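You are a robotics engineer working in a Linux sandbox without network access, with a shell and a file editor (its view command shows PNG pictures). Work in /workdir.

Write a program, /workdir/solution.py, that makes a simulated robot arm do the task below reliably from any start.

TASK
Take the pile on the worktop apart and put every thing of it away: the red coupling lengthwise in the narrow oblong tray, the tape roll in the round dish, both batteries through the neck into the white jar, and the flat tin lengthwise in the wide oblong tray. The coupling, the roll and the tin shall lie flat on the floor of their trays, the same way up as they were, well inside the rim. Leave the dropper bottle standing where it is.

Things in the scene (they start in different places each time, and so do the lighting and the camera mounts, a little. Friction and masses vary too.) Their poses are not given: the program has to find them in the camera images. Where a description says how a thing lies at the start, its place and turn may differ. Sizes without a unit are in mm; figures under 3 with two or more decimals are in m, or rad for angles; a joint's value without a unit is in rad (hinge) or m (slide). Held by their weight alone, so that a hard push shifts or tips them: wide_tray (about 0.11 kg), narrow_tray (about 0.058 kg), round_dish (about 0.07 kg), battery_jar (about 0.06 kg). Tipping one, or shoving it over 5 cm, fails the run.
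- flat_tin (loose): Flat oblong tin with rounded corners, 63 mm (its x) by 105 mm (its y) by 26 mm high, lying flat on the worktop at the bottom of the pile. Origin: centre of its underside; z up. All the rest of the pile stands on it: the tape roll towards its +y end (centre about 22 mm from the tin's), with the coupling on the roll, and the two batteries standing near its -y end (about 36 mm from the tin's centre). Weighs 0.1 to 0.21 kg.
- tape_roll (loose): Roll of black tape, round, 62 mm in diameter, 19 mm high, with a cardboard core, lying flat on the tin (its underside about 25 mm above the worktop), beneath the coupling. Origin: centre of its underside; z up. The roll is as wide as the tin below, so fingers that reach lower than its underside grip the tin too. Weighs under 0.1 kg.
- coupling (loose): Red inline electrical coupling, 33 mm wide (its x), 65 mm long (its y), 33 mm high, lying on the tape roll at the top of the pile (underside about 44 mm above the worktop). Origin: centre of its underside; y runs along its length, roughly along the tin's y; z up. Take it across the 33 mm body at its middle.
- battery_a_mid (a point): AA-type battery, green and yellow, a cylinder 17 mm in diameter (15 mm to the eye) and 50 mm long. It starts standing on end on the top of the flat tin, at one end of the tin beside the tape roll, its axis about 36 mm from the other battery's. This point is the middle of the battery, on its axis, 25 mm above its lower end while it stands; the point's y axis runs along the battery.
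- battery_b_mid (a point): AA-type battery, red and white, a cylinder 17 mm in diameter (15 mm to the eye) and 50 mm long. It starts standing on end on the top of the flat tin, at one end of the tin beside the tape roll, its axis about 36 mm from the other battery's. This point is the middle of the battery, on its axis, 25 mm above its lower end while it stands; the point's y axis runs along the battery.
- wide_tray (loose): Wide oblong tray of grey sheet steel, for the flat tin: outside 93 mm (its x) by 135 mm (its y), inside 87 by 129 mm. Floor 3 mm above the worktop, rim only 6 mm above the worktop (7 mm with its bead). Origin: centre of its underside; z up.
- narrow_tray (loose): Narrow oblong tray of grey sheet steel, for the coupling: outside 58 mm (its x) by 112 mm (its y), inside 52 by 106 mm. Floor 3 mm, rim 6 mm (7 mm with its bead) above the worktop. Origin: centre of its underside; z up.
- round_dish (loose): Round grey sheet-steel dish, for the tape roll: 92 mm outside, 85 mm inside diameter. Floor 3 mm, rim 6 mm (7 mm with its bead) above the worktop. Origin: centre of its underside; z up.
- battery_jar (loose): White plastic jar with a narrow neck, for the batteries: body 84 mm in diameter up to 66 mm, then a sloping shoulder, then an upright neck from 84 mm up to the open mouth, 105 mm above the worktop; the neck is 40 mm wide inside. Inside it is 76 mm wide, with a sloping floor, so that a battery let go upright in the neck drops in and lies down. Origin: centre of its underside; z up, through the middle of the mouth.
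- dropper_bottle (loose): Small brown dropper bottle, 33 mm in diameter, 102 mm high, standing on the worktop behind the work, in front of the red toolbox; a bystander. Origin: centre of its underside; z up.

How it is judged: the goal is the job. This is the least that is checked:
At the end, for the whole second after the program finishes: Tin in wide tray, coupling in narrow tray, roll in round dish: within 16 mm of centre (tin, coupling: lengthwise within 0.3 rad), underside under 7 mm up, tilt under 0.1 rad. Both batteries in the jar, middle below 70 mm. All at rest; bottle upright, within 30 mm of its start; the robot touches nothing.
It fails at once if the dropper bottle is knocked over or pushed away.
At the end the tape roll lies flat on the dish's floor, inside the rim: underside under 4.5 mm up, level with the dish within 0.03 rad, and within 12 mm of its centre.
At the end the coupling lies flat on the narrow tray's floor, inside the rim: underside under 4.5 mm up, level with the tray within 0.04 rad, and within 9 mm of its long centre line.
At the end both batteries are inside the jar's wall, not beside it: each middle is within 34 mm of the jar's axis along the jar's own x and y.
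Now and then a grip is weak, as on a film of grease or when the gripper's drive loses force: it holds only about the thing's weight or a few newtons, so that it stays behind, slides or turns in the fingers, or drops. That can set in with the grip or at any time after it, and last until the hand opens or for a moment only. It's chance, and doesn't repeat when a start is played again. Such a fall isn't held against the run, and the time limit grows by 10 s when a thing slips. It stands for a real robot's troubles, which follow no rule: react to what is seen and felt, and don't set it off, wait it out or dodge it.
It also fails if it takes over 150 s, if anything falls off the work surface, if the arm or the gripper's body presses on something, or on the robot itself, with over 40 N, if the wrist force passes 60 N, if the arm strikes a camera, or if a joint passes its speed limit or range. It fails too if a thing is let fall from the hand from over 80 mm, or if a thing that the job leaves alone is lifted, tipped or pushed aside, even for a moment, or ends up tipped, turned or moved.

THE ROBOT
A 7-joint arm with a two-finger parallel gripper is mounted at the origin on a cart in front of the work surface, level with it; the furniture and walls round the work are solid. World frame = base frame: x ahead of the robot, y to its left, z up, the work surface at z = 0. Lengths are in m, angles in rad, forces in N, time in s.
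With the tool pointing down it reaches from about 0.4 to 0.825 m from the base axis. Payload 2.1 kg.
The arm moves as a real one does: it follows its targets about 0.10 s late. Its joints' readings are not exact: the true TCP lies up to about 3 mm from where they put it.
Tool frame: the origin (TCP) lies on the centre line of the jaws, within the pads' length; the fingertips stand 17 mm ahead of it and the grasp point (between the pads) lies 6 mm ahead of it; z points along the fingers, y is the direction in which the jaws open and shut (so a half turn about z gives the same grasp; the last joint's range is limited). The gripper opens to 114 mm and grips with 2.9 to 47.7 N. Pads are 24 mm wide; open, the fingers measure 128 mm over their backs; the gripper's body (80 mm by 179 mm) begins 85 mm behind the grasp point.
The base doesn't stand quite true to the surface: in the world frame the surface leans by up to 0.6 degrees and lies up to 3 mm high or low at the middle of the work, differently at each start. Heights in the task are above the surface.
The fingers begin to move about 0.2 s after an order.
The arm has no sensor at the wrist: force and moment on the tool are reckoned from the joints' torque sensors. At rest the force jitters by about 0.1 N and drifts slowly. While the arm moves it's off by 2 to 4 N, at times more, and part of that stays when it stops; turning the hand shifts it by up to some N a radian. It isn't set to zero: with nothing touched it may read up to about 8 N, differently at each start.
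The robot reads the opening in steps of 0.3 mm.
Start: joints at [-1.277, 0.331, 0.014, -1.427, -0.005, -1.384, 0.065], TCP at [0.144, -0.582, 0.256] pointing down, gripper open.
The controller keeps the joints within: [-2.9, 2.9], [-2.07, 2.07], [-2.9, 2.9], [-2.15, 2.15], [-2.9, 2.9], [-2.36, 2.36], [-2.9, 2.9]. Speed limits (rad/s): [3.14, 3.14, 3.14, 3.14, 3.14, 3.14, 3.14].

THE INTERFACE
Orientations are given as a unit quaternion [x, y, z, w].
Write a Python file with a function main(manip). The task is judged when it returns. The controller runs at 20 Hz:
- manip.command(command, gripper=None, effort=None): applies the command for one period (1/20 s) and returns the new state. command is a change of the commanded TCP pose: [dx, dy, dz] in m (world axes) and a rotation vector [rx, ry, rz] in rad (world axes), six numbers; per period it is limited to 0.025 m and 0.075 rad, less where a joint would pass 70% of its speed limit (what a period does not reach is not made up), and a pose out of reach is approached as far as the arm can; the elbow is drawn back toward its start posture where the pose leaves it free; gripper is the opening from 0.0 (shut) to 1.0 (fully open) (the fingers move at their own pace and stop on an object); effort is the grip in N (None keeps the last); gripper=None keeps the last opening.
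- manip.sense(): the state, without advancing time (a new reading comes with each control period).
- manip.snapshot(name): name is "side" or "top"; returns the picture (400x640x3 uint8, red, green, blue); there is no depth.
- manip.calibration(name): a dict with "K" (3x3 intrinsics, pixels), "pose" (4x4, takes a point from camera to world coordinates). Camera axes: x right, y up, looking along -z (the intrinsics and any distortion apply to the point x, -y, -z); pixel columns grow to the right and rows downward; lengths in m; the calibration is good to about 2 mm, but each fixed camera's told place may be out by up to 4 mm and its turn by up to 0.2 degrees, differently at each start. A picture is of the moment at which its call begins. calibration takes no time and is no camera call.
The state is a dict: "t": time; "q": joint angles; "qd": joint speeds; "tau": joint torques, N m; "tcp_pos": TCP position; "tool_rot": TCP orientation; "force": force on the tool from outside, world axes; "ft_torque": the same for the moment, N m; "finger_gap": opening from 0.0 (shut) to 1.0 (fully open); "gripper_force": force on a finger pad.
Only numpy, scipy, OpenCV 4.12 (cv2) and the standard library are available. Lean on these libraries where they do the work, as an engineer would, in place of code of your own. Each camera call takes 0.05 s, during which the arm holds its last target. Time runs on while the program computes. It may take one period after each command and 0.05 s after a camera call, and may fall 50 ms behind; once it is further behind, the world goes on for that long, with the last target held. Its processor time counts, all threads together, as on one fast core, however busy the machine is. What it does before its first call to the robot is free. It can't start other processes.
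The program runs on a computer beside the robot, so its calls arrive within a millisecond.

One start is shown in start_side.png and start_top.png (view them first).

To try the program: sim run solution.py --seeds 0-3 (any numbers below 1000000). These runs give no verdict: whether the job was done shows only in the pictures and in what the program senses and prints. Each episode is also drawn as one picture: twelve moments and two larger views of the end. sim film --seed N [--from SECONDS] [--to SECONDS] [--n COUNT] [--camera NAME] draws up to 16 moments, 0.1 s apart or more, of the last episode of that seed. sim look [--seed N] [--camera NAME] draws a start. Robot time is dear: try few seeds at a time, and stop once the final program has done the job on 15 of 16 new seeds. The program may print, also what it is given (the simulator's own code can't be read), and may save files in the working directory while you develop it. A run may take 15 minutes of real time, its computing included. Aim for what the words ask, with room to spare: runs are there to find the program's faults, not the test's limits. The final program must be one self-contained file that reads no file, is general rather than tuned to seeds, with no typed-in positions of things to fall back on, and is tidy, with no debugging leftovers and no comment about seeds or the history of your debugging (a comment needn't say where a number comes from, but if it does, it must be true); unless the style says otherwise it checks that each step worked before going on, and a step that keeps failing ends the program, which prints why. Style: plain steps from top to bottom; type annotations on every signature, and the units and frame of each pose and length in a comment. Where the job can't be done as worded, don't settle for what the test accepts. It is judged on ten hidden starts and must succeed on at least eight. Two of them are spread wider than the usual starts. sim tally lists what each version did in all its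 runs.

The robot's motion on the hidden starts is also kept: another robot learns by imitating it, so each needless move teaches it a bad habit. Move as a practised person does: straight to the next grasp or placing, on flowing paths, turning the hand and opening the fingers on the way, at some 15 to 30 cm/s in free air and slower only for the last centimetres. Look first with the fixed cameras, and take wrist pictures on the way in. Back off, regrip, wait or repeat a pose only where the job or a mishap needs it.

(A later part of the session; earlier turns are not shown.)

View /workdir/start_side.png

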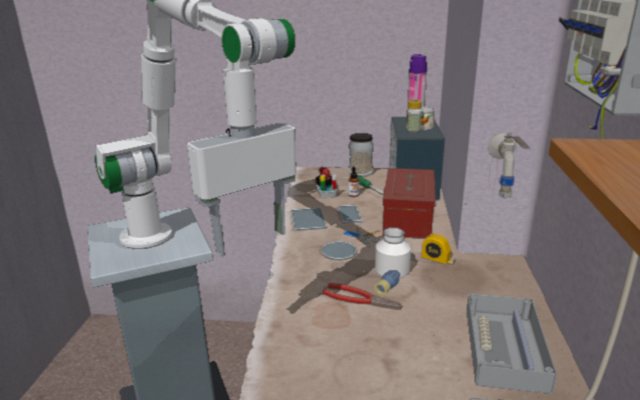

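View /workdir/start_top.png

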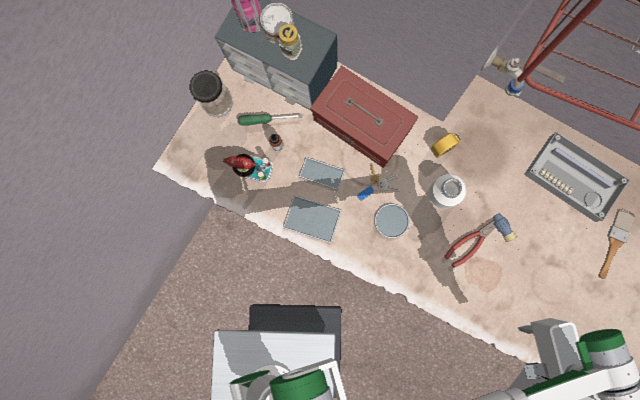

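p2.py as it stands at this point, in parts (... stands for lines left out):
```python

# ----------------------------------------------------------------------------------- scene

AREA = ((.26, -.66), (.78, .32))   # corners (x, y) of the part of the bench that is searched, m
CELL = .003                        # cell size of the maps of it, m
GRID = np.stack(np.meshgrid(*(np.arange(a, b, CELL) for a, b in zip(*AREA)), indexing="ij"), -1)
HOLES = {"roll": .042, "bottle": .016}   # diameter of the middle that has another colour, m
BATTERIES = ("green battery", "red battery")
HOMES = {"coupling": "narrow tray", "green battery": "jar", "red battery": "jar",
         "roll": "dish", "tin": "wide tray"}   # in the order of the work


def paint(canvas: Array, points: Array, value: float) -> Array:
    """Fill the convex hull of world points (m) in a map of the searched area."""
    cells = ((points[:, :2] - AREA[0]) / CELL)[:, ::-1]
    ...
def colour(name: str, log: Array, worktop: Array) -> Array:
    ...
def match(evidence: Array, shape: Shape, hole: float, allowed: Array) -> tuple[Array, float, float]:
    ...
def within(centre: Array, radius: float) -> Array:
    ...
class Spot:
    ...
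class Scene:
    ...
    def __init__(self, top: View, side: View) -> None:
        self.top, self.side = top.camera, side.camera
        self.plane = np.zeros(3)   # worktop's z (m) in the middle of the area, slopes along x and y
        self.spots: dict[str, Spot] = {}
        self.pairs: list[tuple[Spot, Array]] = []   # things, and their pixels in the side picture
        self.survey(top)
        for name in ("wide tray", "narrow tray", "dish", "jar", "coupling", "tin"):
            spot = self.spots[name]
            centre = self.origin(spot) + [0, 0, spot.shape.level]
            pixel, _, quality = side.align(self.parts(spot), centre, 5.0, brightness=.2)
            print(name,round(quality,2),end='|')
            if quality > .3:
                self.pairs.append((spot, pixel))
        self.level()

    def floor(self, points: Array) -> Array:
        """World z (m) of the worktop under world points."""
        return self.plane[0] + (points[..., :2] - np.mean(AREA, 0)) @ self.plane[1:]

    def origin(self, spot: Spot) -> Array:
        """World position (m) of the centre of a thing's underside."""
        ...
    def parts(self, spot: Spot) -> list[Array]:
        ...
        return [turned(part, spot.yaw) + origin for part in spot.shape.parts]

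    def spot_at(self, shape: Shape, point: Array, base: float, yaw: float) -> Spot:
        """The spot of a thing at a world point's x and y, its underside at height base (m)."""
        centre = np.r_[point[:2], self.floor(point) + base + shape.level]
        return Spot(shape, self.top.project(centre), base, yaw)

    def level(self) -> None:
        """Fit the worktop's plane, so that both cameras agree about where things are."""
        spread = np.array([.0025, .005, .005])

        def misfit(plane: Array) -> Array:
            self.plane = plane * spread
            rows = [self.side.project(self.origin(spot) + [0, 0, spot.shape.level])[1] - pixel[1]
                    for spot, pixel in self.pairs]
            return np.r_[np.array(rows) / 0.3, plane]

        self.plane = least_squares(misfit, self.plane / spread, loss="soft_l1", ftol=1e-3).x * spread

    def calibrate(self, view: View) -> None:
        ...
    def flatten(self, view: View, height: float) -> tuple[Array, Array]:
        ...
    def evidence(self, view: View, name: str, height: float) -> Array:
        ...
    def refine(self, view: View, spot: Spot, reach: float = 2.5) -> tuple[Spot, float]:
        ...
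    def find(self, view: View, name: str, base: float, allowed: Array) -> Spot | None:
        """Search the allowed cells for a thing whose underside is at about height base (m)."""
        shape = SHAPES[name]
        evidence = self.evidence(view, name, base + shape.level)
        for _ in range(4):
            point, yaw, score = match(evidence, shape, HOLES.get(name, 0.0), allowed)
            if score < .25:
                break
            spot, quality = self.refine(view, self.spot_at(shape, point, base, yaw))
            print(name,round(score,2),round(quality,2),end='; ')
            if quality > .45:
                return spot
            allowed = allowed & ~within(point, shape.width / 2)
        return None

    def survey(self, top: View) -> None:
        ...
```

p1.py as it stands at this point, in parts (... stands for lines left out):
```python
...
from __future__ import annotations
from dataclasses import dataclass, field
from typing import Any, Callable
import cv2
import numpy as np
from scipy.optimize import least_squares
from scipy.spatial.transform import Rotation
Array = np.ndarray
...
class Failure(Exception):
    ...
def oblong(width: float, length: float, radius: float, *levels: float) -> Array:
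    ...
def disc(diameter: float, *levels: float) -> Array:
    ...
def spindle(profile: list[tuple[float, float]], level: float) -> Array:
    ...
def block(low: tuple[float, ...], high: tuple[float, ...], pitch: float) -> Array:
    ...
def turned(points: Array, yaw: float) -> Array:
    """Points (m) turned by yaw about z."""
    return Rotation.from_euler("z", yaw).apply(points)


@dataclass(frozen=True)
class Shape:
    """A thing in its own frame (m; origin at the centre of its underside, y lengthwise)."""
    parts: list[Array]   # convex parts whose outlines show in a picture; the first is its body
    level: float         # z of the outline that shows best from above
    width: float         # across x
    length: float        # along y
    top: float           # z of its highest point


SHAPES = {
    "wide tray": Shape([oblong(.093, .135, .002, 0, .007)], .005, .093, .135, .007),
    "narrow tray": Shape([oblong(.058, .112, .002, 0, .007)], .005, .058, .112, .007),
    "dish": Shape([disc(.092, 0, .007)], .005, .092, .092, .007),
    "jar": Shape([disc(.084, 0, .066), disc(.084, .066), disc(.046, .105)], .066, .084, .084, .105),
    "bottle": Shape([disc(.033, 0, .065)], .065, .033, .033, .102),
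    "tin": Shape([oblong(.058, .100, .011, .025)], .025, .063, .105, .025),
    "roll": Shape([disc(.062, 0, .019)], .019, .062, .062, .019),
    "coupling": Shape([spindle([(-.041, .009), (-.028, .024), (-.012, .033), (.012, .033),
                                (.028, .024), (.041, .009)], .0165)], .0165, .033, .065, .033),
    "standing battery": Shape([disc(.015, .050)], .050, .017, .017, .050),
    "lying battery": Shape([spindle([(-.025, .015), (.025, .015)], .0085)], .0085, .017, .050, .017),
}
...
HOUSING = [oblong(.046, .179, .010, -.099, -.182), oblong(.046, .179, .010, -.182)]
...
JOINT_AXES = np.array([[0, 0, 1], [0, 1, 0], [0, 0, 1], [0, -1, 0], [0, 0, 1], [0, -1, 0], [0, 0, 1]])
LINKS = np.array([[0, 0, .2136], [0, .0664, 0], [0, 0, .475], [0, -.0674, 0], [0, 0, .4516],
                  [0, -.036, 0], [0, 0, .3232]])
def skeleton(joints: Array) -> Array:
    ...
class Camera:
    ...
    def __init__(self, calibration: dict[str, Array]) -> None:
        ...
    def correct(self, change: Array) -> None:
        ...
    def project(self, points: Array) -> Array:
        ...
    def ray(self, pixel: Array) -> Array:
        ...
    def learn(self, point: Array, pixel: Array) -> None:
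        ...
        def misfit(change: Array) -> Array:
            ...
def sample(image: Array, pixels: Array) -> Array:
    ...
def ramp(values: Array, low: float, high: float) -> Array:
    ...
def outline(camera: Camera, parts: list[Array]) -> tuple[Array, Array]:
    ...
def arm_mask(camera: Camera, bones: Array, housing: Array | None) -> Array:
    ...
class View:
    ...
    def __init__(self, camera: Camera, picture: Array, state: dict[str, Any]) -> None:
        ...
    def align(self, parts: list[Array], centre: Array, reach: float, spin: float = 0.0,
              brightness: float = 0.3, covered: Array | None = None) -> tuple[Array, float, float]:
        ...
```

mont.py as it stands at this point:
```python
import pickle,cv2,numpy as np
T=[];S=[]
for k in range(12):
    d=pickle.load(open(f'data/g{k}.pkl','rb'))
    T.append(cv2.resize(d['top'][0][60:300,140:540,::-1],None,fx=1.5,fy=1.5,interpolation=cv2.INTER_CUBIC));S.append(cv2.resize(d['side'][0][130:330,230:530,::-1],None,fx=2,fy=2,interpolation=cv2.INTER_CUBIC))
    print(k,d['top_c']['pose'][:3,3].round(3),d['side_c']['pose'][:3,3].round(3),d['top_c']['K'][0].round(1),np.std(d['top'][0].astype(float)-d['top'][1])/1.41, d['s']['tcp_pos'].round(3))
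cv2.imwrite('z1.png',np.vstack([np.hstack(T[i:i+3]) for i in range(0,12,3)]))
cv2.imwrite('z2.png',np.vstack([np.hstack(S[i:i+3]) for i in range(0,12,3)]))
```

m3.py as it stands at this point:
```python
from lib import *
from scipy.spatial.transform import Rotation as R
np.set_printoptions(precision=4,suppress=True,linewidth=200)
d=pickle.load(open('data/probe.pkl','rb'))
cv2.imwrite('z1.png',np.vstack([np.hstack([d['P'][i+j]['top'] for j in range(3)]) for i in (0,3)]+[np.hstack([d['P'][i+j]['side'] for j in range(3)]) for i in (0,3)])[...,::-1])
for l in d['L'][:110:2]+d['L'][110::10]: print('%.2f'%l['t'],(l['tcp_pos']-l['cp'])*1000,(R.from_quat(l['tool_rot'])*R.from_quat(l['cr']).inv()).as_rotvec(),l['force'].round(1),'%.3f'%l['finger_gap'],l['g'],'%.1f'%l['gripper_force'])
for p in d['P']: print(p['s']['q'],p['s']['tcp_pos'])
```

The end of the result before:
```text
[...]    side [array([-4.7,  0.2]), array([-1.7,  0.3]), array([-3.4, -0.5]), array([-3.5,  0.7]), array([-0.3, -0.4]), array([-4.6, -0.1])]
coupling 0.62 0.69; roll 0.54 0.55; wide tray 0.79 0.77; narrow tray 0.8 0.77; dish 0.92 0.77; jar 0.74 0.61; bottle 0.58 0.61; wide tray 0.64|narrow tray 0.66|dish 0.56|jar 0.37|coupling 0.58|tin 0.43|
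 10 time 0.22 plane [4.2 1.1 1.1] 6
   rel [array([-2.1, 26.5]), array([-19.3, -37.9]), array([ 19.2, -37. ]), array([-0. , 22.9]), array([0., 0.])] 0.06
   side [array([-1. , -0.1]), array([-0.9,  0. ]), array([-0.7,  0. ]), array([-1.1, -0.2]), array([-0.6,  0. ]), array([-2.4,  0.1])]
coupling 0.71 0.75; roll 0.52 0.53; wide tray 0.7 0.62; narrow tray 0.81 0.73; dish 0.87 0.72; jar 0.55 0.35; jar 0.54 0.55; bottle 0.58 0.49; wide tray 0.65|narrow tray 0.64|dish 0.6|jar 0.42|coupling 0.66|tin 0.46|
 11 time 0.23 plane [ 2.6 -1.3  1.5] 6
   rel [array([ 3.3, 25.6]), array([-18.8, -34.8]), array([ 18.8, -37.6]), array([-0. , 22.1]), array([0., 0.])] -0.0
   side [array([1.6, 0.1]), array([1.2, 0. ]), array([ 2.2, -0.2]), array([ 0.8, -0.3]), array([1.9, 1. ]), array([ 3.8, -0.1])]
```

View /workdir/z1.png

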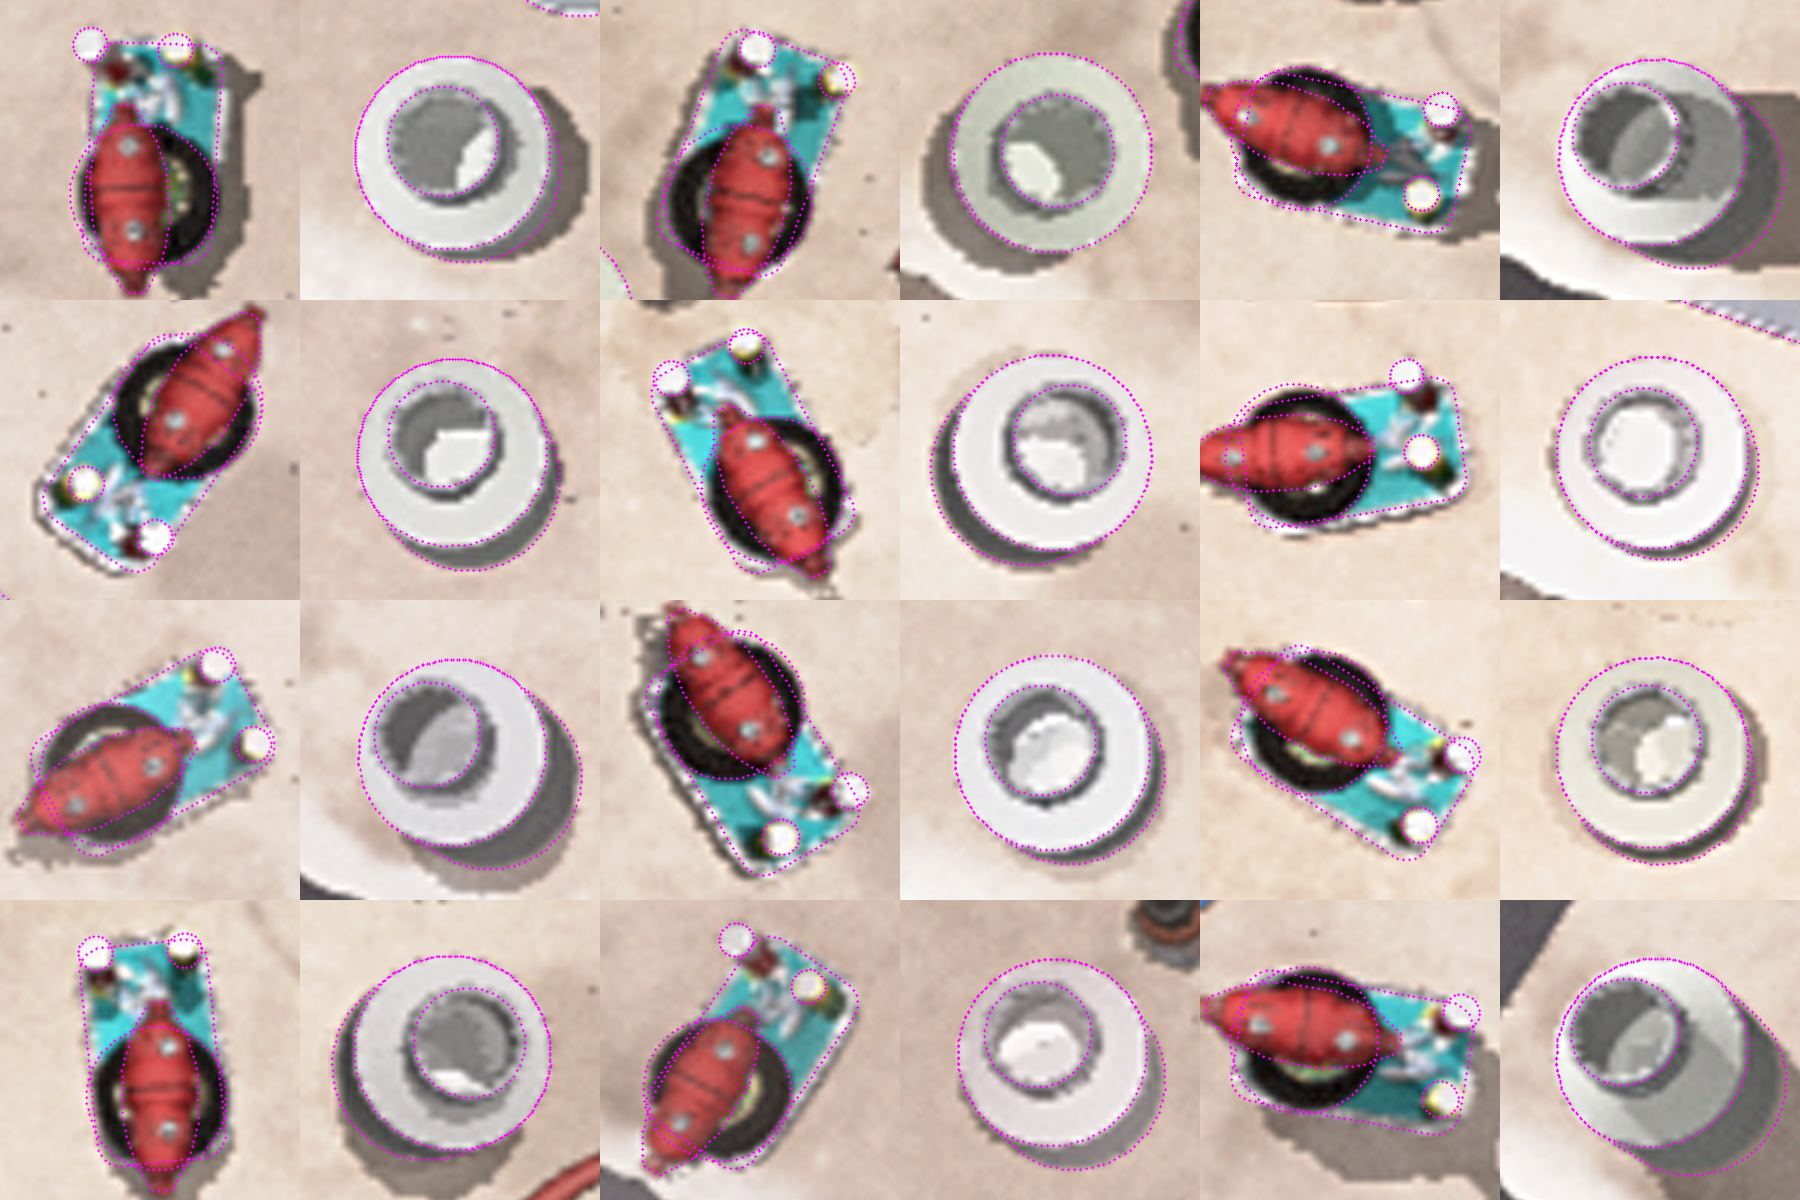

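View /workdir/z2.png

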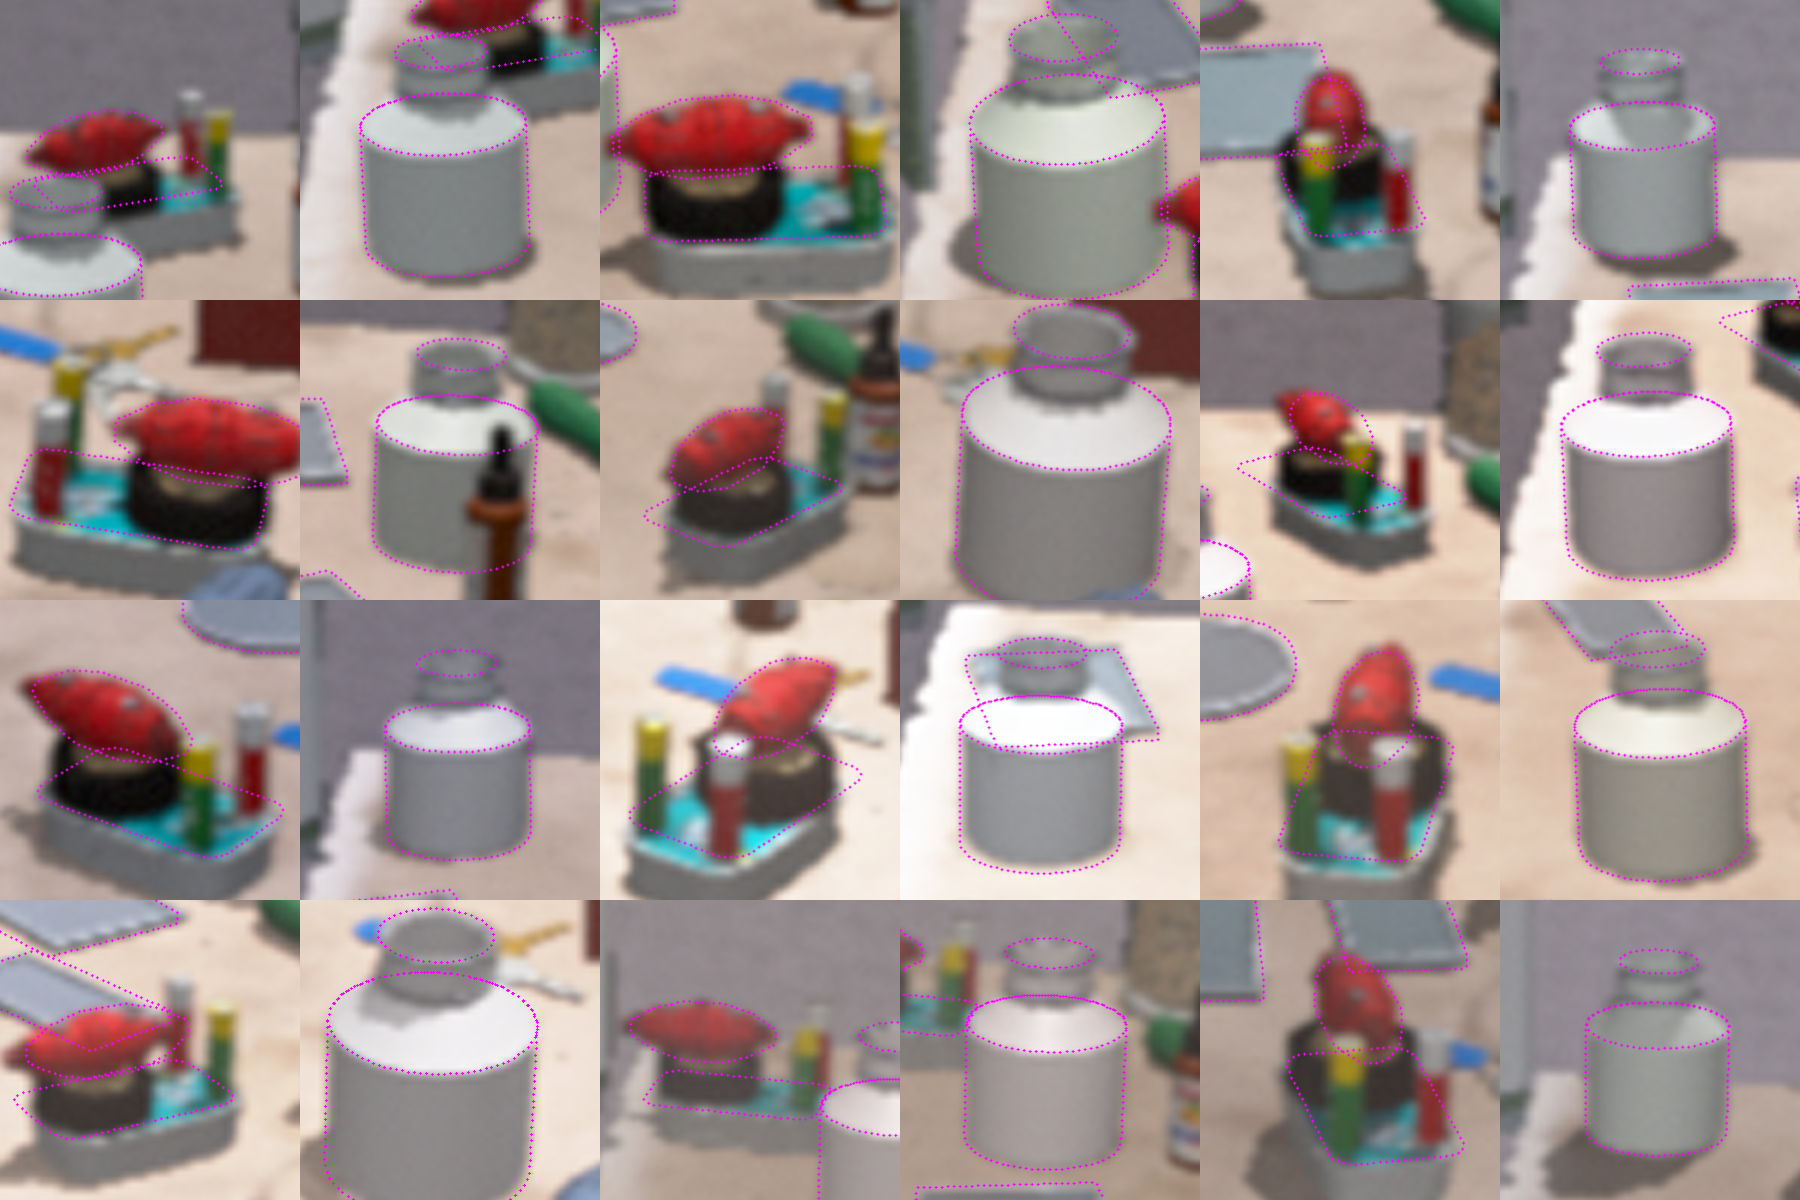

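```bash
cd /workdir; python3 - <<'E'
s=open('p2.py').read()
a=s.index('        self.pairs: list');b=s.index('    def floor(')
s=s[:a]+'''        self.pairs: list[tuple[Spot, Array]] = []   # things, and their pixels in the side picture
        self.first_side = side
        self.survey(top)
        self.first = dict(self.spots)

        # What is not part of the job: its colours must not be mistaken for a dropped thing's,
        # and whatever of it is bulky (toolbox, tape measure) must not be run into.
        outside = ~within(self.origin(self.spots["tin"]), .085)
        brush = cv2.getStructuringElement(cv2.MORPH_ELLIPSE, (9, 9))
        self.clutter = {name: outside & (cv2.dilate(self.evidence(top, name, .01), brush[2:-2, 2:-2]) > .5)
                        for name in HOMES}
        warm = (self.evidence(top, "bottle", .06) > .7) & outside
        self.bulky = cv2.morphologyEx(warm.astype(np.float32), cv2.MORPH_OPEN, brush) * BULKY_HEIGHT
        self.bulky[GRID[..., 0] > BENCH_BACK] = .25

'''+s[b:]
s=s.replace('''    def level(self) -> None:''','''    def pair(self, name: str) -> None:
        """Find a thing in the first side picture too, as evidence of the worktop's height."""
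        spot = self.first[name]
        centre = self.origin(spot) + [0, 0, spot.shape.level]
        pixel, _, quality = self.first_side.align(self.parts(spot), centre, 3.0, brightness=.2)
        if quality > (.35 if name == "jar" else .5):
            self.pairs.append((spot, pixel))

    def level(self) -> None:''')
s=s.replace('''            return np.r_[np.array(rows) / 0.3, plane]

        self.plane = least_squares(misfit, self.plane / spread, loss="soft_l1", ftol=1e-3).x * spread''','''            return np.r_[np.arcsinh(np.array(rows) / 0.15) * 0.6, plane]   # outliers count little

        self.plane = least_squares(misfit, self.plane / spread, ftol=1e-3).x * spread''')
s=s.replace("            print(name,round(score,2),round(quality,2),end='; ')\n","")
s=s.replace('HOLES = {','''BENCH_BACK = .745                  # x (m) beyond which the hand keeps away from the bench's back
BULKY_HEIGHT = .11                 # assumed height of bulky bystanders, m
HOLES = {''')
s+='''
    def covers(self, name: str, point: Array) -> bool:
        """Whether a world point (m) lies over or under the named thing."""
        spot = self.spots[name]
        hull = cv2.convexHull(self.parts(spot)[0][:, :2].astype(np.float32))
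        return cv2.pointPolygonTest(hull, (float(point[0]), float(point[1])), True) > -.002

    def load_on(self, name: str) -> list[str]:
        """The things that rest on the named one."""
        return [other for other in HOMES if other in self.spots
                and self.spots[other].base > self.spots[name].base + .01
                and self.covers(name, self.origin(self.spots[other]))]

    def support(self, name: str, point: Array) -> float:
        """Height (m) of what the named thing rests on if it is at a world point."""
        heights = [.003 for tray in ("wide tray", "narrow tray", "dish") if self.covers(tray, point)]
        for below in {"tin": (), "roll": ("tin",)}.get(name, ("tin", "roll")):
            if below in self.spots and self.covers(below, point):
                heights.append(self.spots[below].base + self.spots[below].shape.top)
        return max(heights, default=0.0)

    def heights(self, without: str = "") -> Array:
        """Map of the world z (m) that the hand must stay above, things widened by a margin."""
        heights = self.bulky.copy()
        for name, spot in self.spots.items():
            if name != without:
                shape, origin = spot.shape, self.origin(spot)
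                tiers = {"jar": [(disc(.084, 0), .075), (disc(.062, 0), .085), (disc(.048, 0), .105)],
                         "bottle": [(disc(.045, 0), shape.top)]}.get(name, [(shape.parts[0], shape.top)])
                for points, top in tiers:
                    heights = np.maximum(heights, paint(np.zeros_like(heights),
                                                        turned(points, spot.yaw) + origin, spot.base + top))
        return cv2.dilate(heights, cv2.getStructuringElement(cv2.MORPH_ELLIPSE, (5, 5))) + self.floor(GRID)

    def hidden(self, name: str, covered: Array) -> bool:
        """Whether a mask of the arm in the top picture covers some of the named thing."""
        return bool(sample(covered, self.top.project(self.parts(self.spots[name])[0])[None]).mean() > .1)

    def find_battery(self, view: View, name: str, near: Array, base: float) -> Spot | None:
        return None

    def locate(self, view: View, name: str, near: Array, base: float) -> Spot | None:
        """Find a loose thing: first close to the world point near (m), at height base; then anywhere."""
        if name in BATTERIES:
            spot = self.find_battery(view, name, near, base)
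        else:
            spot = (self.find(view, name, base, within(near, .02))
                    or self.find(view, name, 0.0, ~self.clutter[name]))
        if spot is not None:
            spot.base = self.support(name, self.origin(spot))
        return spot

    def is_home(self, name: str) -> bool:
        """Whether a flat thing lies well inside its tray, by the last look at both."""
        thing, tray = self.spots[name], self.spots[HOMES[name]]
        offset = turned(self.origin(thing) - self.origin(tray), -tray.yaw)[:2]
        if name == "roll":
            return bool(np.linalg.norm(offset) < .008)
        twist = abs((thing.yaw - tray.yaw + np.pi / 2) % np.pi - np.pi / 2)
        room = (tray.shape.width - .006 - thing.shape.width) / 2
        return bool(abs(offset[0]) + twist * thing.shape.length / 2 < room - .0025
                    and abs(offset[1]) < .009)
'''
open('p2.py','w').write(s)
E
cat > p3.py <<'E'


# ---------------------------------------------------------------------------------- motion
# A pose is [x, y, z, yaw, lean]: the world position (m) of the point midway between the
# fingertips, and the hand's turn (rad) about world z and then about its jaw axis. With lean 0 the
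# fingers point down; with yaw 0 the jaws open along world y.

PERIOD = .05                     # of the controller, s
LAG = .088                       # by which the arm follows its targets, s
TIP = np.array([0, 0, .017])     # fingertips in the tool frame, m
STROKE = .114                    # full opening, m
START_JOINTS = np.array([-1.277, .331, .014, -1.427, -.005, -1.384, .065])
CRUISE, CLIMB, CREEP = .27, .20, .035   # speeds across, up and down, and near contact, m/s
TURN_RATE = 1.2                  # rad/s
HEADROOM = .016                  # kept above everything while moving across, m


def attitude(poses: Array) -> Rotation:
    """The tool's orientation in the world at one pose or several."""
    return Rotation.from_euler("ZYX", np.stack([poses[..., 3], poses[..., 4],
                                                np.full(poses.shape[:-1], np.pi)], -1))


def hand_points(opening: float) -> Array:
    """Points of the hand, jaws apart by opening (m); tool axes, m from the fingertips' middle."""
    finger = block((-.012, opening / 2, -.09), (.012, opening / 2 + .007, 0), .012)
    return np.vstack([finger, finger * [1, -1, 1],
                      block((-.062, -.018, -.096), (-.02, .018, -.096), .012),    # wrist camera
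                      block((-.028, -.095, -.110), (.028, .095, -.110), .015),    # housing, underside
                      block((-.028, -.095, -.200), (.028, .095, -.140), .06)])    # housing, above


def clearances(heights: Array, poses: Array, points: Array) -> tuple[Array, Array]:
    """How far (m) each of the hand's points is above the height map at each pose, and where it is."""
    world = np.einsum("pij,nj->pni", attitude(poses).as_matrix(), points) + poses[:, None, :3]
    return world[..., 2] - sample(heights, ((world[..., :2] - AREA[0]) / CELL)[..., ::-1]), world


def within_reach(pose: Array) -> bool:
    """Whether the arm, elbow up, holds a pose well inside its joints' ranges."""
    tool = attitude(pose)
    wrist = pose[:3] - tool.apply(LINKS[6] + TIP) - LINKS[0]
    upper, fore, span = LINKS[2, 2], LINKS[4, 2], np.linalg.norm(wrist)
    if not .47 < span < .90:
        return False
    slope = np.arccos(wrist[2] / span) + np.arccos((span**2 + fore**2 - upper**2) / (2 * span * fore))
    bearing = np.arctan2(wrist[1], wrist[0])
    forearm = Rotation.from_euler("ZY", [bearing, slope])
    _, bend, twist = (forearm.inv() * tool * Rotation.from_euler("z", np.pi)).as_euler("ZYZ")
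    twist += 2 * np.pi * np.round((bearing - pose[3] - twist) / (2 * np.pi))
    return bool(.55 < bend < 2.15 and abs(twist) < 2.55)


def progress(stretches: list[tuple[float, float]], blend: int) -> Array:
    """Share (0 to 1) of a move done in each period. The move is a list of (distance, speed);
    changes of speed are spread over blend periods."""
    counts = [max(1, round(distance / speed / PERIOD)) for distance, speed in stretches]
    steps = np.concatenate([np.full(n, max(distance, 1e-6) / n)
                            for n, (distance, _) in zip(counts, stretches)])
    done = np.cumsum(np.convolve(steps, np.hanning(blend + 2)[1:-1]))
    return done / done[-1]


def arch(start: Array, goal: Array, heights: Array, points: Array) -> Array:
    """Poses, one per period, of a flowing move up, across and down to goal.

    It rises only as high as the hand's points (see hand_points) need to clear the height map, and
    the three parts overlap as far as that allows.
    """
    way = goal - start
    seconds = max(np.linalg.norm(way[:2]) / CRUISE, np.linalg.norm(way[3:]) / TURN_RATE)
    across = progress([(seconds, 1.0)], 9)
    level = start + across[:, None] * way
    room, world = clearances(heights, np.vstack([start, level]), points)
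    needed = level[:, 2] - room[1:].min(1) + HEADROOM
    for end in (0, -1):   # straight above either end the hand is on its way in or out
        needed[np.linalg.norm(world[1:, :, :2] - world[end, :, :2], axis=2).max(1) < .002] = -1
    top = max(needed.max(), goal[2] + (.025 if needed.max() < 0 else 0))
    if start[2] >= top:
        up, delay = start[2] + across * (top - start[2]), 0
    else:
        up = start[2] + progress([(.004, .05), (top - start[2] - .004, CLIMB)], 6) * (top - start[2])
        delay = max(0, int(np.max(np.searchsorted(up, needed - 1e-6) - np.arange(len(across)))))
    drop = top - goal[2]
    down = progress([(drop - .008, CLIMB), (.008, CREEP)], 6) * drop if drop > .01 else across * drop
    onset = delay + max(0, len(across) - len(down),
                        int(np.max(np.arange(len(across)) + 1 - np.searchsorted(down, top - needed + 1e-6)
                                   * np.where(needed > goal[2], 1, len(across)))))
    ticks = np.arange(max(onset + len(down), delay + len(across), len(up)))
    path = start + np.interp(ticks - delay, np.arange(len(across)), across, left=0)[:, None] * way
    path[:, 2] = (np.interp(ticks, np.arange(len(up)), up)
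                  - np.interp(ticks - onset, np.arange(len(down)), down, left=0))
    return path


class Arm:
    """Moves the hand through poses, and trims away what the measured pose falls short of them."""

    def __init__(self, manip: Any) -> None:
        self.manip = manip
        self.state = manip.sense()
        yaw = Rotation.from_quat(self.state["tool_rot"]).as_euler("ZYX")[0]
        self.pose = np.r_[skeleton(START_JOINTS)[6] - TIP, yaw, 0.0]   # where the hand is told to be
        self.opening = STROKE                                          # what the jaws are told, m
        self.history = [np.r_[self.state["t"], self.pose]]             # time (s) and pose told
        self.unsent = np.zeros(6)

    def measured(self) -> tuple[Array, Rotation]:
        """The measured world position (m) of the fingertips' middle, and the tool's orientation."""
        tool = Rotation.from_quat(self.state["tool_rot"])
        return self.state["tcp_pos"] + tool.apply(TIP), tool

    def gap(self) -> float:
        """The measured opening, m."""
        return self.state["finger_gap"] * STROKE

    def step(self, pose: Array, trim: bool = True) -> None:
        """Spend one period moving to a pose."""
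        old, new = attitude(self.pose), attitude(pose)
        move = np.r_[pose[:3] - new.apply(TIP) - self.pose[:3] + old.apply(TIP),
                     (new * old.inv()).as_rotvec()] + self.unsent
        self.state = self.manip.sense()
        now = self.state["t"]
        self.history = self.history[-10:] + [np.r_[now + 1e-6, self.pose], np.r_[now + PERIOD, pose]]
        if trim:
            times, *told = np.array(self.history).T
            due, before = np.array([np.interp([now - LAG, now - LAG - .1], times, row) for row in told]).T
            tip, tool = self.measured()
            error = np.r_[due[:3] - tip, (attitude(due) * tool.inv()).as_rotvec()]
            pace = np.linalg.norm((due - before) * [1, 1, 1, .2, .2]) / .1   # m/s
            move += np.clip(error, -.01, .01) * .12 / (1 + (pace / .08) ** 2)
        share = 1 / max(1, np.linalg.norm(move[:3]) / .024, np.linalg.norm(move[3:]) / .072)
        self.unsent = move * (1 - share)
        self.state = self.manip.command(move * share, self.opening / STROKE, GRIP_FORCE)
        self.pose = pose

    def follow(self, path: Array, touch: float, slipped: Callable[[], bool] = lambda: False) -> str:
        """Run along a path. Returns "arrived"; or "touched" if the way down met more than touch (N)
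        of resistance; or "slipped", after braking, if that test came true."""
        forces = []
        for index, pose in enumerate(path):
            sinking = pose[2] < self.pose[2] or index >= len(path) - 2
            self.step(pose)
            forces.append(self.state["force"][2])
            if slipped():
                ahead = index + np.cumsum(np.linspace(.85, 0, 7))
                for halt in np.array([np.interp(ahead, np.arange(len(path)), row) for row in path.T]).T:
                    self.step(np.r_[halt[:2], max(halt[2], pose[2]), halt[3:]])
                return "slipped"
            near = np.linalg.norm(pose[:3] - path[-1, :3]) < .008
            if sinking and index > 6 and forces[-1] - np.median(forces[-7:-2]) > (touch if near else 12):
                self.step(np.r_[pose[:2], self.measured()[0][2] + .0005, pose[3:]], trim=False)
                return "touched"
        return "arrived"


# ------------------------------------------------------------------------------------- job

GRIP_FORCE = 25.0   # N
TRIES = 5           # per thing
GRIP_HEIGHTS = {"coupling": .008, "roll": .007, "tin": .012,   # of the fingertips above the
                "green battery": .036, "red battery": .036}    # underside of an upright thing, m


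@dataclass
class Hold:
    """A thing in the hand. Tool axes, m from the fingertips' middle."""
    name: str
    foot: Array     # centre of the face that is to go down
    points: Array   # its bulk
    lean: float     # of the hand, at which it is upright, rad


class Job:
    """The steps of the work, each with its check."""

    def __init__(self, manip: Any) -> None:
        self.manip = manip
        self.arm = Arm(manip)
        self.cameras = {name: Camera(manip.calibration(name)) for name in ("top", "side")}
        self.scene = Scene(self.view("top"), self.view("side"))
        self.calibrated = False
        self.placed: set[str] = set()                    # let go where they belong
        self.unchecked: set[str] = set()                 # of those, not yet seen lying there
        self.missing: dict[str, tuple[Array, float]] = {}   # last world point and height (m) known

    def view(self, camera: str) -> View:
        """Take a picture."""
        state = self.manip.sense()
        return View(self.cameras[camera], self.manip.snapshot(camera), state)

    def glance(self, busy: str = "") -> None:
        """With the arm at rest: correct the cameras, and update every thing in sight but busy."""
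        scene, top = self.scene, self.view("top")
        scene.calibrate(top)
        scene.calibrate(self.view("side"))
        scene.level()
        for name in reversed(HOMES):
            if name == busy:
                continue
            if name in self.missing:
                near, base = self.missing[name]
            elif (name in scene.spots and not scene.hidden(name, top.covered) and not scene.load_on(name)
                  and (name in self.unchecked or name not in self.placed)):
                near, base = scene.origin(scene.spots[name]), scene.spots[name].base
            else:
                continue
            if name in BATTERIES: continue
            spot = scene.locate(top, name, near, base)
            self.unchecked.discard(name)
            self.placed.discard(name)
            if spot is None:
                scene.spots.pop(name, None)
                self.missing[name] = (near, base)
            else:
                scene.spots[name] = spot
                self.missing.pop(name, None)
                if name not in BATTERIES and scene.is_home(name):
                    self.placed.add(name)

    def grasps(self, name: str) -> Array:
        """Poses at which the named thing can be gripped."""
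        spot = self.scene.spots[name]
        origin = self.scene.origin(spot)
        if spot.shape is SHAPES["lying battery"]:
            # Leaning along the battery, near one end: leaning the other way then stands it upright.
            poses = []
            for yaw in spot.yaw + np.pi * (np.arange(-3, 3) + .5):
                for lean in (.8, -.8, .55, -.55, .3, -.3):
                    back = np.sign(lean) * (.004 + .012 * np.cos(lean))
                    tip = origin + turned(np.array([back, 0, .0025 + .012 * abs(np.sin(lean))]), yaw)
                    poses.append([*tip, yaw, lean])
            return np.array(poses)
        round_thing = spot.shape.width == spot.shape.length
        yaws = (self.arm.pose[3] + np.arange(-12, 13) * np.pi / 12 if round_thing
                else spot.yaw + np.pi * (np.arange(-3, 3) + .5))
        return np.array([[*origin + [0, 0, GRIP_HEIGHTS[name]], yaw, 0] for yaw in yaws])

    def releases(self, hold: Hold) -> Array:
        """Poses at which a held thing is where it belongs."""
        home = self.scene.spots[HOMES[hold.name]]
        round_home = home.shape.width == home.shape.length
        yaws = (self.arm.pose[3] + np.arange(-12, 13) * np.pi / 12 if round_home
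                else home.yaw + np.pi * (np.arange(-3, 3) + .5))
        poses = np.array([[*self.scene.origin(home), yaw, hold.lean] for yaw in yaws])
        if hold.name in BATTERIES:   # the fingers stop just above the mouth
            poses[:, :2] -= attitude(poses).apply(hold.foot)[:, :2]
            poses[:, 2] += home.shape.top + .003 + .012 * abs(np.sin(hold.lean))
        else:
            poses[:, :3] += [0, 0, .003] - attitude(poses).apply(hold.foot)
        return poses

    def choose(self, poses: Array, heights: Array, opening: float) -> tuple[int, float]:
        """Index of the reachable pose with room for the hand and least turning; its clearance (m)."""
        room = clearances(heights, poses, hand_points(opening))[0].min(1)
        wide = cv2.dilate(heights, np.ones((7, 7), np.uint8))
        spare = clearances(wide, poses, hand_points(opening))[0].min(1)
        cost = (np.abs(poses[:, 3] - self.arm.pose[3]) + 10 * (room < -.001) + 200 * np.maximum(0, -room)
                + 1.5 * (spare < -.001) - 6 * np.abs(poses[:, 4]))
        for index in np.argsort(cost):
            if within_reach(poses[index]):
                return int(index), float(room[index])
        raise Failure("a thing or its place is out of the arm's reach")

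    def approach_opening(self, name: str) -> float:
        """How far (m) the jaws open to go round the named thing."""
        return self.scene.spots[name].shape.width + (.018 if name in BATTERIES else .024)

    def next_thing(self) -> str | None:
        """The next thing to put away: in order, but one with room round it before one without."""
        free = [name for name in HOMES if name in self.scene.spots and name not in self.placed
                and not self.scene.load_on(name)]
        for name in free:
            if self.choose(self.grasps(name), self.scene.heights(name), self.approach_opening(name))[1] > -.001:
                return name
        return free[0] if free else None

    def calibrate_on_the_way(self, path: Array, goal: Callable[[], Array]) -> Array:
        """Run most of the first approach while correcting the cameras, a little in each period.

        Returns the rest of the path, bent towards the corrected goal.
        """
        scene = self.scene
        chores = [lambda: scene.calibrate(self.view("top")), lambda: None, lambda: None,
                  lambda: scene.calibrate(self.view("side")),
                  lambda: [scene.pair(name) for name in ("wide tray", "narrow tray", "dish")],
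                  lambda: [scene.pair(name) for name in ("jar", "coupling")], scene.level]
        last = len(path) - 12
        self.arm.follow(path[:last - len(chores)], 12)
        for chore, pose in zip(chores, path[last - len(chores):]):
            self.arm.step(pose)
            chore()
        self.calibrated = True
        return path[last:] + ramp(np.arange(12), -1, 6)[:, None] * (goal() - path[-1])

    def pick(self, name: str) -> Hold | None:
        """Go to the named thing and grip it. None if the fingers did not get it."""
        arm, scene = self.arm, self.scene
        spot, opening = scene.spots[name], self.approach_opening(name)
        index, _ = self.choose(self.grasps(name), scene.heights(name), opening)
        path = arch(arm.pose, self.grasps(name)[index], scene.heights(), hand_points(opening))
        leaving = max(1, int(np.argmax(np.linalg.norm(path[:, :2] - arm.pose[:2], axis=1) > .002)))
        if np.linalg.norm(path[-1, :2] - arm.pose[:2]) > .03:
            arm.follow(path[:leaving], 12)
            path = path[leaving:]
        arm.opening = opening
        if not self.calibrated:
            path = self.calibrate_on_the_way(path, lambda: self.grasps(name)[index])
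        if arm.follow(path, 6) == "touched" and arm.pose[2] > path[-1, 2] + .004:
            print(f"{name}: the fingers met something on the way down")
            return None

        arm.opening = 0.0
        arm.step(arm.pose)
        arm.step(arm.pose)
        self.glance(busy=name)
        for _ in range(30):
            before = arm.gap()
            arm.step(arm.pose, trim=before > spot.shape.width + .004)
            if arm.gap() < opening - .002 and abs(arm.gap() - before) < .0005:
                break
        if abs(arm.gap() - spot.shape.width) > .006:
            print(f"{name}: the jaws closed to {arm.gap() * 1000:.0f} mm")
            return None

        # The jaws have centred the thing between them; in the other directions it is as seen.
        tip, tool = arm.measured()
        shape, lean = spot.shape, arm.pose[4]
        centre = tool.inv().apply(scene.origin(spot) + [0, 0, shape.top / 2] - tip) * [1, 0, 1]
        size = np.array([np.ptp(shape.parts[0][:, 1]), shape.width, shape.top]) / 2
        flat = Rotation.from_euler("YX", [lean, np.pi]).inv()
        foot = [-np.sign(lean) * shape.length / 2, 0, 0] if lean else [0, 0, -shape.top / 2]
        del scene.spots[name]
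        return Hold(name, centre + flat.apply(foot), centre + flat.apply(block(-size, size, .012)),
                    lean - np.sign(lean) * np.pi / 2)

    def place(self, hold: Hold) -> bool:
        """Carry a held thing to where it belongs and let it go. False if it was lost on the way."""
        arm, scene, name = self.arm, self.scene, hold.name
        width, heights = arm.gap(), scene.heights()
        poses = self.releases(hold)
        goal = poses[self.choose(poses, heights, width + .012)[0]]
        path = arch(arm.pose, goal, heights, np.vstack([hand_points(width), hold.points]))
        path = np.vstack([path, goal, goal])
        outcome = arm.follow(path, 4, lambda: arm.gap() < width - .006)
        if outcome == "slipped":
            print(f"{name}: slipped out of the fingers")
            return False

        arm.opening = width + .012
        arm.step(arm.pose, trim=False)
        self.glance(busy=name)
        for _ in range(20):
            arm.step(arm.pose, trim=False)
            if arm.gap() > width + .006:
                break
        else:
            raise Failure("the jaws do not open")
        self.placed.add(name)
        if name not in BATTERIES:
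            home = scene.spots[HOMES[name]]
            scene.spots[name] = scene.spot_at(SHAPES[name], scene.origin(home), .003, home.yaw)
            self.unchecked.add(name)
        return True

    def step_aside(self, points: Array) -> None:
        """Rise and swing the arm just far enough to show world points (m) to the top camera."""
        arm, scene = self.arm, self.scene
        bones, pixels = skeleton(np.array(arm.state["q"])), scene.top.project(points)
        options = []
        for swing in np.arange(-.7, .71, .05):
            tip = turned(arm.pose[:3], swing)
            goal = np.r_[tip[:2], .15, arm.pose[3] + swing, 0]
            housing = attitude(goal).apply(HOUSING[0] - TIP) + goal[:3]
            mask = arm_mask(scene.top, turned(bones, swing) + [0, 0, goal[2] - tip[2]], housing)
            if within_reach(goal) and -1.3 < np.arctan2(tip[1], tip[0]) < .45 and tip[0] < .64:
                options.append((30 * sample(mask, pixels[None]).mean() + abs(swing), goal))
        goal = min(options, key=lambda option: option[0])[1]
        path = arch(arm.pose, goal, scene.heights(), hand_points(arm.opening))
        arm.follow(np.vstack([path, goal, goal]), 12)


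def main(manip: Any) -> None:
    """Look, then pick and place thing after thing, until all are seen to be put away."""
    try:
        job = Job(manip)
        while (name := job.next_thing()) is not None:
            hold = job.pick(name)
            if hold is None or not job.place(hold):
                raise Failure(name)
        job.step_aside(np.vstack([job.scene.parts(job.scene.spots[name])[0] for name in job.unchecked]))
        job.glance()
        print(job.placed, job.unchecked)
    except Failure as failure:
        print(f"Stopped: {failure}")
E
cat > harness.py <<'E'

# ======== dev harness
import pickle,glob,time as _time
_main=main
class Rec:
    def __init__(s,m): s.m=m;s.L=[];s.P=[];s.job=None;s.drop=None;s.n=0
    def sense(s): return s.m.sense()
    def calibration(s,n): return s.m.calibration(n)
    def snapshot(s,n):
        st=s.m.sense();p=s.m.snapshot(n);s.P.append((n,st,p));return p
    def command(s,c,g=None,e=None):
        g=sabotage(s,g)
        st=s.m.command(c,g,e);s.L.append(dict(st,c=np.array(c),g=g,pose=s.job.arm.pose.copy() if s.job else None));return st
def sabotage(s,g): return g
_oi=Job.__init__
def _ni(self,m): _oi(self,m); m.job=self
Job.__init__=_ni
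def _wrap(cls,n,f):
    o=getattr(cls,n)
    def w(self,*a,**k):
        r=o(self,*a,**k);f(self,a,r);return r
    setattr(cls,n,w)
np.set_printoptions(precision=1,suppress=True,linewidth=200)
def _pl(j,a,r):
    j.manip.holding=None
    print('%.1f'%j.arm.state['t'],'place',a[0].name,r,'foot',a[0].foot*1000,'dz %.1f'%((j.arm.measured()[0][2]+j.arm.measured()[1].apply(a[0].foot)[2]-j.scene.floor(j.arm.pose))*1000),'plane',j.scene.plane*1000)
def _pk(j,a,r):
    j.manip.holding=r; j.manip.t_pick=j.arm.state['t']
    if r is None or r.lean: print('%.1f'%j.arm.state['t'],'pick',a[0],r is not None,'gap %.1f'%(j.arm.gap()*1000),np.degrees(j.arm.pose[3:]))
_wrap(Job,'place',_pl);_wrap(Job,'pick',_pk)
_wrap(Arm,'follow',lambda s,a,r: r!='arrived' and print('  %.1f'%s.state['t'],r,'above goal %.1f'%((s.pose[2]-a[0][-1,2])*1000)))
def _ih(s,a,r):
    t,h=s.spots[a[0]],s.spots[HOMES[a[0]]]
    print('    seen',a[0],r,turned(s.origin(t)-s.origin(h),-h.yaw)[:2]*1000,'%.2f'%((t.yaw-h.yaw+1.571)%np.pi-1.571) if a[0]!='roll' else '') if r or np.linalg.norm(s.origin(t)-s.origin(h))<.04 else None
_wrap(Scene,'is_home',_ih)
def main(m):
    r=Rec(m)
    try: _main(r)
    finally:
        c={n:m.calibration(n) for n in('top','side')};k='%06d'%(abs(c['top']['pose'][0,3])*1e6)
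        print('log',k,'cam',[(c_.origin-c_.told[:3,3])*1000 for c_ in r.job.cameras.values()] if r.job else '', [len(c_.sightings) for c_ in r.job.cameras.values()] if r.job else '')
        pickle.dump(dict(L=r.L,P=r.P,c=c),open(f'/workdir/data/r{k}.pkl','wb'))
E
cat > build.sh <<'E'
cat p1.py p2.py p3.py > solution.py; cat solution.py harness.py $1 > dev.py
E
sh build.sh; cat > fake.py <<'E'
import pickle,sys,numpy as np,dev
from scipy.spatial.transform import Rotation as R
import solution as S
for k in range(12):
    d=pickle.load(open(f'data/g{k}.pkl','rb'))
    class M:
        def sense(s): return d['s']
        def calibration(s,n): return d[n+'_c']
        def snapshot(s,n): return d[n][0]
    j=S.Job(M());n=j.next_thing();g=j.grasps(n);i,room=j.choose(g,j.scene.heights(n),.057)
    p=S.arch(j.arm.pose,g[i],j.scene.heights(),S.hand_points(.057));print(k,n,g[i].round(3),round(room,4),len(p))
    if k==0: print(p.round(3)[::2])
    import cv2
    if k==4: cv2.imwrite('z1.png',cv2.resize(np.clip(j.scene.heights()*1500,0,255).astype('u1')[::-1,::-1],None,fx=3,fy=3))
d=pickle.load(open('data/probe.pkl','rb'))
E
python3 fake.py
```

View /workdir/z1.png

```text
0 coupling [0.6 0.1 0.1 0.1 0. ] 0.008 78
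[[ 0.1 -0.6  0.2 -1.3  0. ]
 [ 0.1 -0.6  0.2 -1.3  0. ]
 [ 0.2 -0.6  0.2 -1.3  0. ]
 [ 0.2 -0.5  0.2 -1.3  0. ]
 [ 0.2 -0.5  0.2 -1.2  0. ]
 [ 0.2 -0.5  0.2 -1.2  0. ]
 [ 0.2 -0.5  0.2 -1.1  0. ]
 [ 0.2 -0.5  0.2 -1.1  0. ]
 [ 0.2 -0.4  0.2 -1.   0. ]
 [ 0.2 -0.4  0.2 -1.   0. ]
 [ 0.3 -0.4  0.2 -0.9  0. ]
 [ 0.3 -0.4  0.2 -0.9  0. ]
 [ 0.3 -0.3  0.2 -0.9  0. ]
 [ 0.3 -0.3  0.2 -0.8  0. ]
 [ 0.3 -0.3  0.2 -0.8  0. ]
 [ 0.3 -0.3  0.2 -0.7  0. ]
 [ 0.3 -0.2  0.2 -0.7  0. ]
 [ 0.4 -0.2  0.2 -0.6  0. ]
 [ 0.4 -0.2  0.2 -0.6  0. ]
 [ 0.4 -0.2  0.2 -0.5  0. ]
 [ 0.4 -0.2  0.2 -0.5  0. ]
 [ 0.4 -0.1  0.2 -0.4  0. ]
 [ 0.4 -0.1  0.2 -0.4  0. ]
 [ 0.4 -0.1  0.2 -0.4  0. ]
 [ 0.5 -0.1  0.2 -0.3  0. ]
 [ 0.5 -0.   0.2 -0.3  0. ]
 [ 0.5 -0.   0.1 -0.2  0. ]
 [ 0.5  0.   0.1 -0.2  0. ]
 [ 0.5  0.   0.1 -0.1  0. ]
 [ 0.5  0.   0.1 -0.1  0. ]
 [ 0.5  0.1  0.1 -0.   0. ]
 [ 0.6  0.1  0.1  0.   0. ]
 [ 0.6  0.1  0.1  0.   0. ]
 [ 0.6  0.1  0.1  0.1  0. ]
 [ 0.6  0.1  0.1  0.1  0. ]
 [ 0.6  0.1  0.1  0.1  0. ]
 [ 0.6  0.1  0.1  0.1  0. ]
 [ 0.6  0.1  0.1  0.1  0. ]
 [ 0.6  0.1  0.1  0.1  0. ]]
1 coupling [ 0.4 -0.3  0.1 -0.3  0. ] 0.008 44
2 coupling [ 0.5 -0.1  0.1 -2.   0. ] 0.008 61
3 coupling [ 0.5 -0.4  0.1 -0.6  0. ] 0.008 46
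4 coupling [ 0.6 -0.1  0.1 -2.6  0. ] 0.008 62
5 coupling [ 0.6  0.1  0.1 -1.5  0. ] 0.008 78
6 coupling [ 0.4 -0.3  0.1 -1.1  0. ] 0.008 47
7 coupling [ 0.5 -0.4  0.1 -2.6  0. ] 0.008 44
8 coupling [ 0.4 -0.3  0.1 -2.1  0. ] 0.008 44
9 coupling [ 0.5 -0.1  0.1  0.   0. ] 0.008 60
10 coupling [ 0.6  0.2  0.1 -0.6  0. ] 0.008 82
11 coupling [ 0.5 -0.3  0.1 -1.7  0. ] 0.008 48
```

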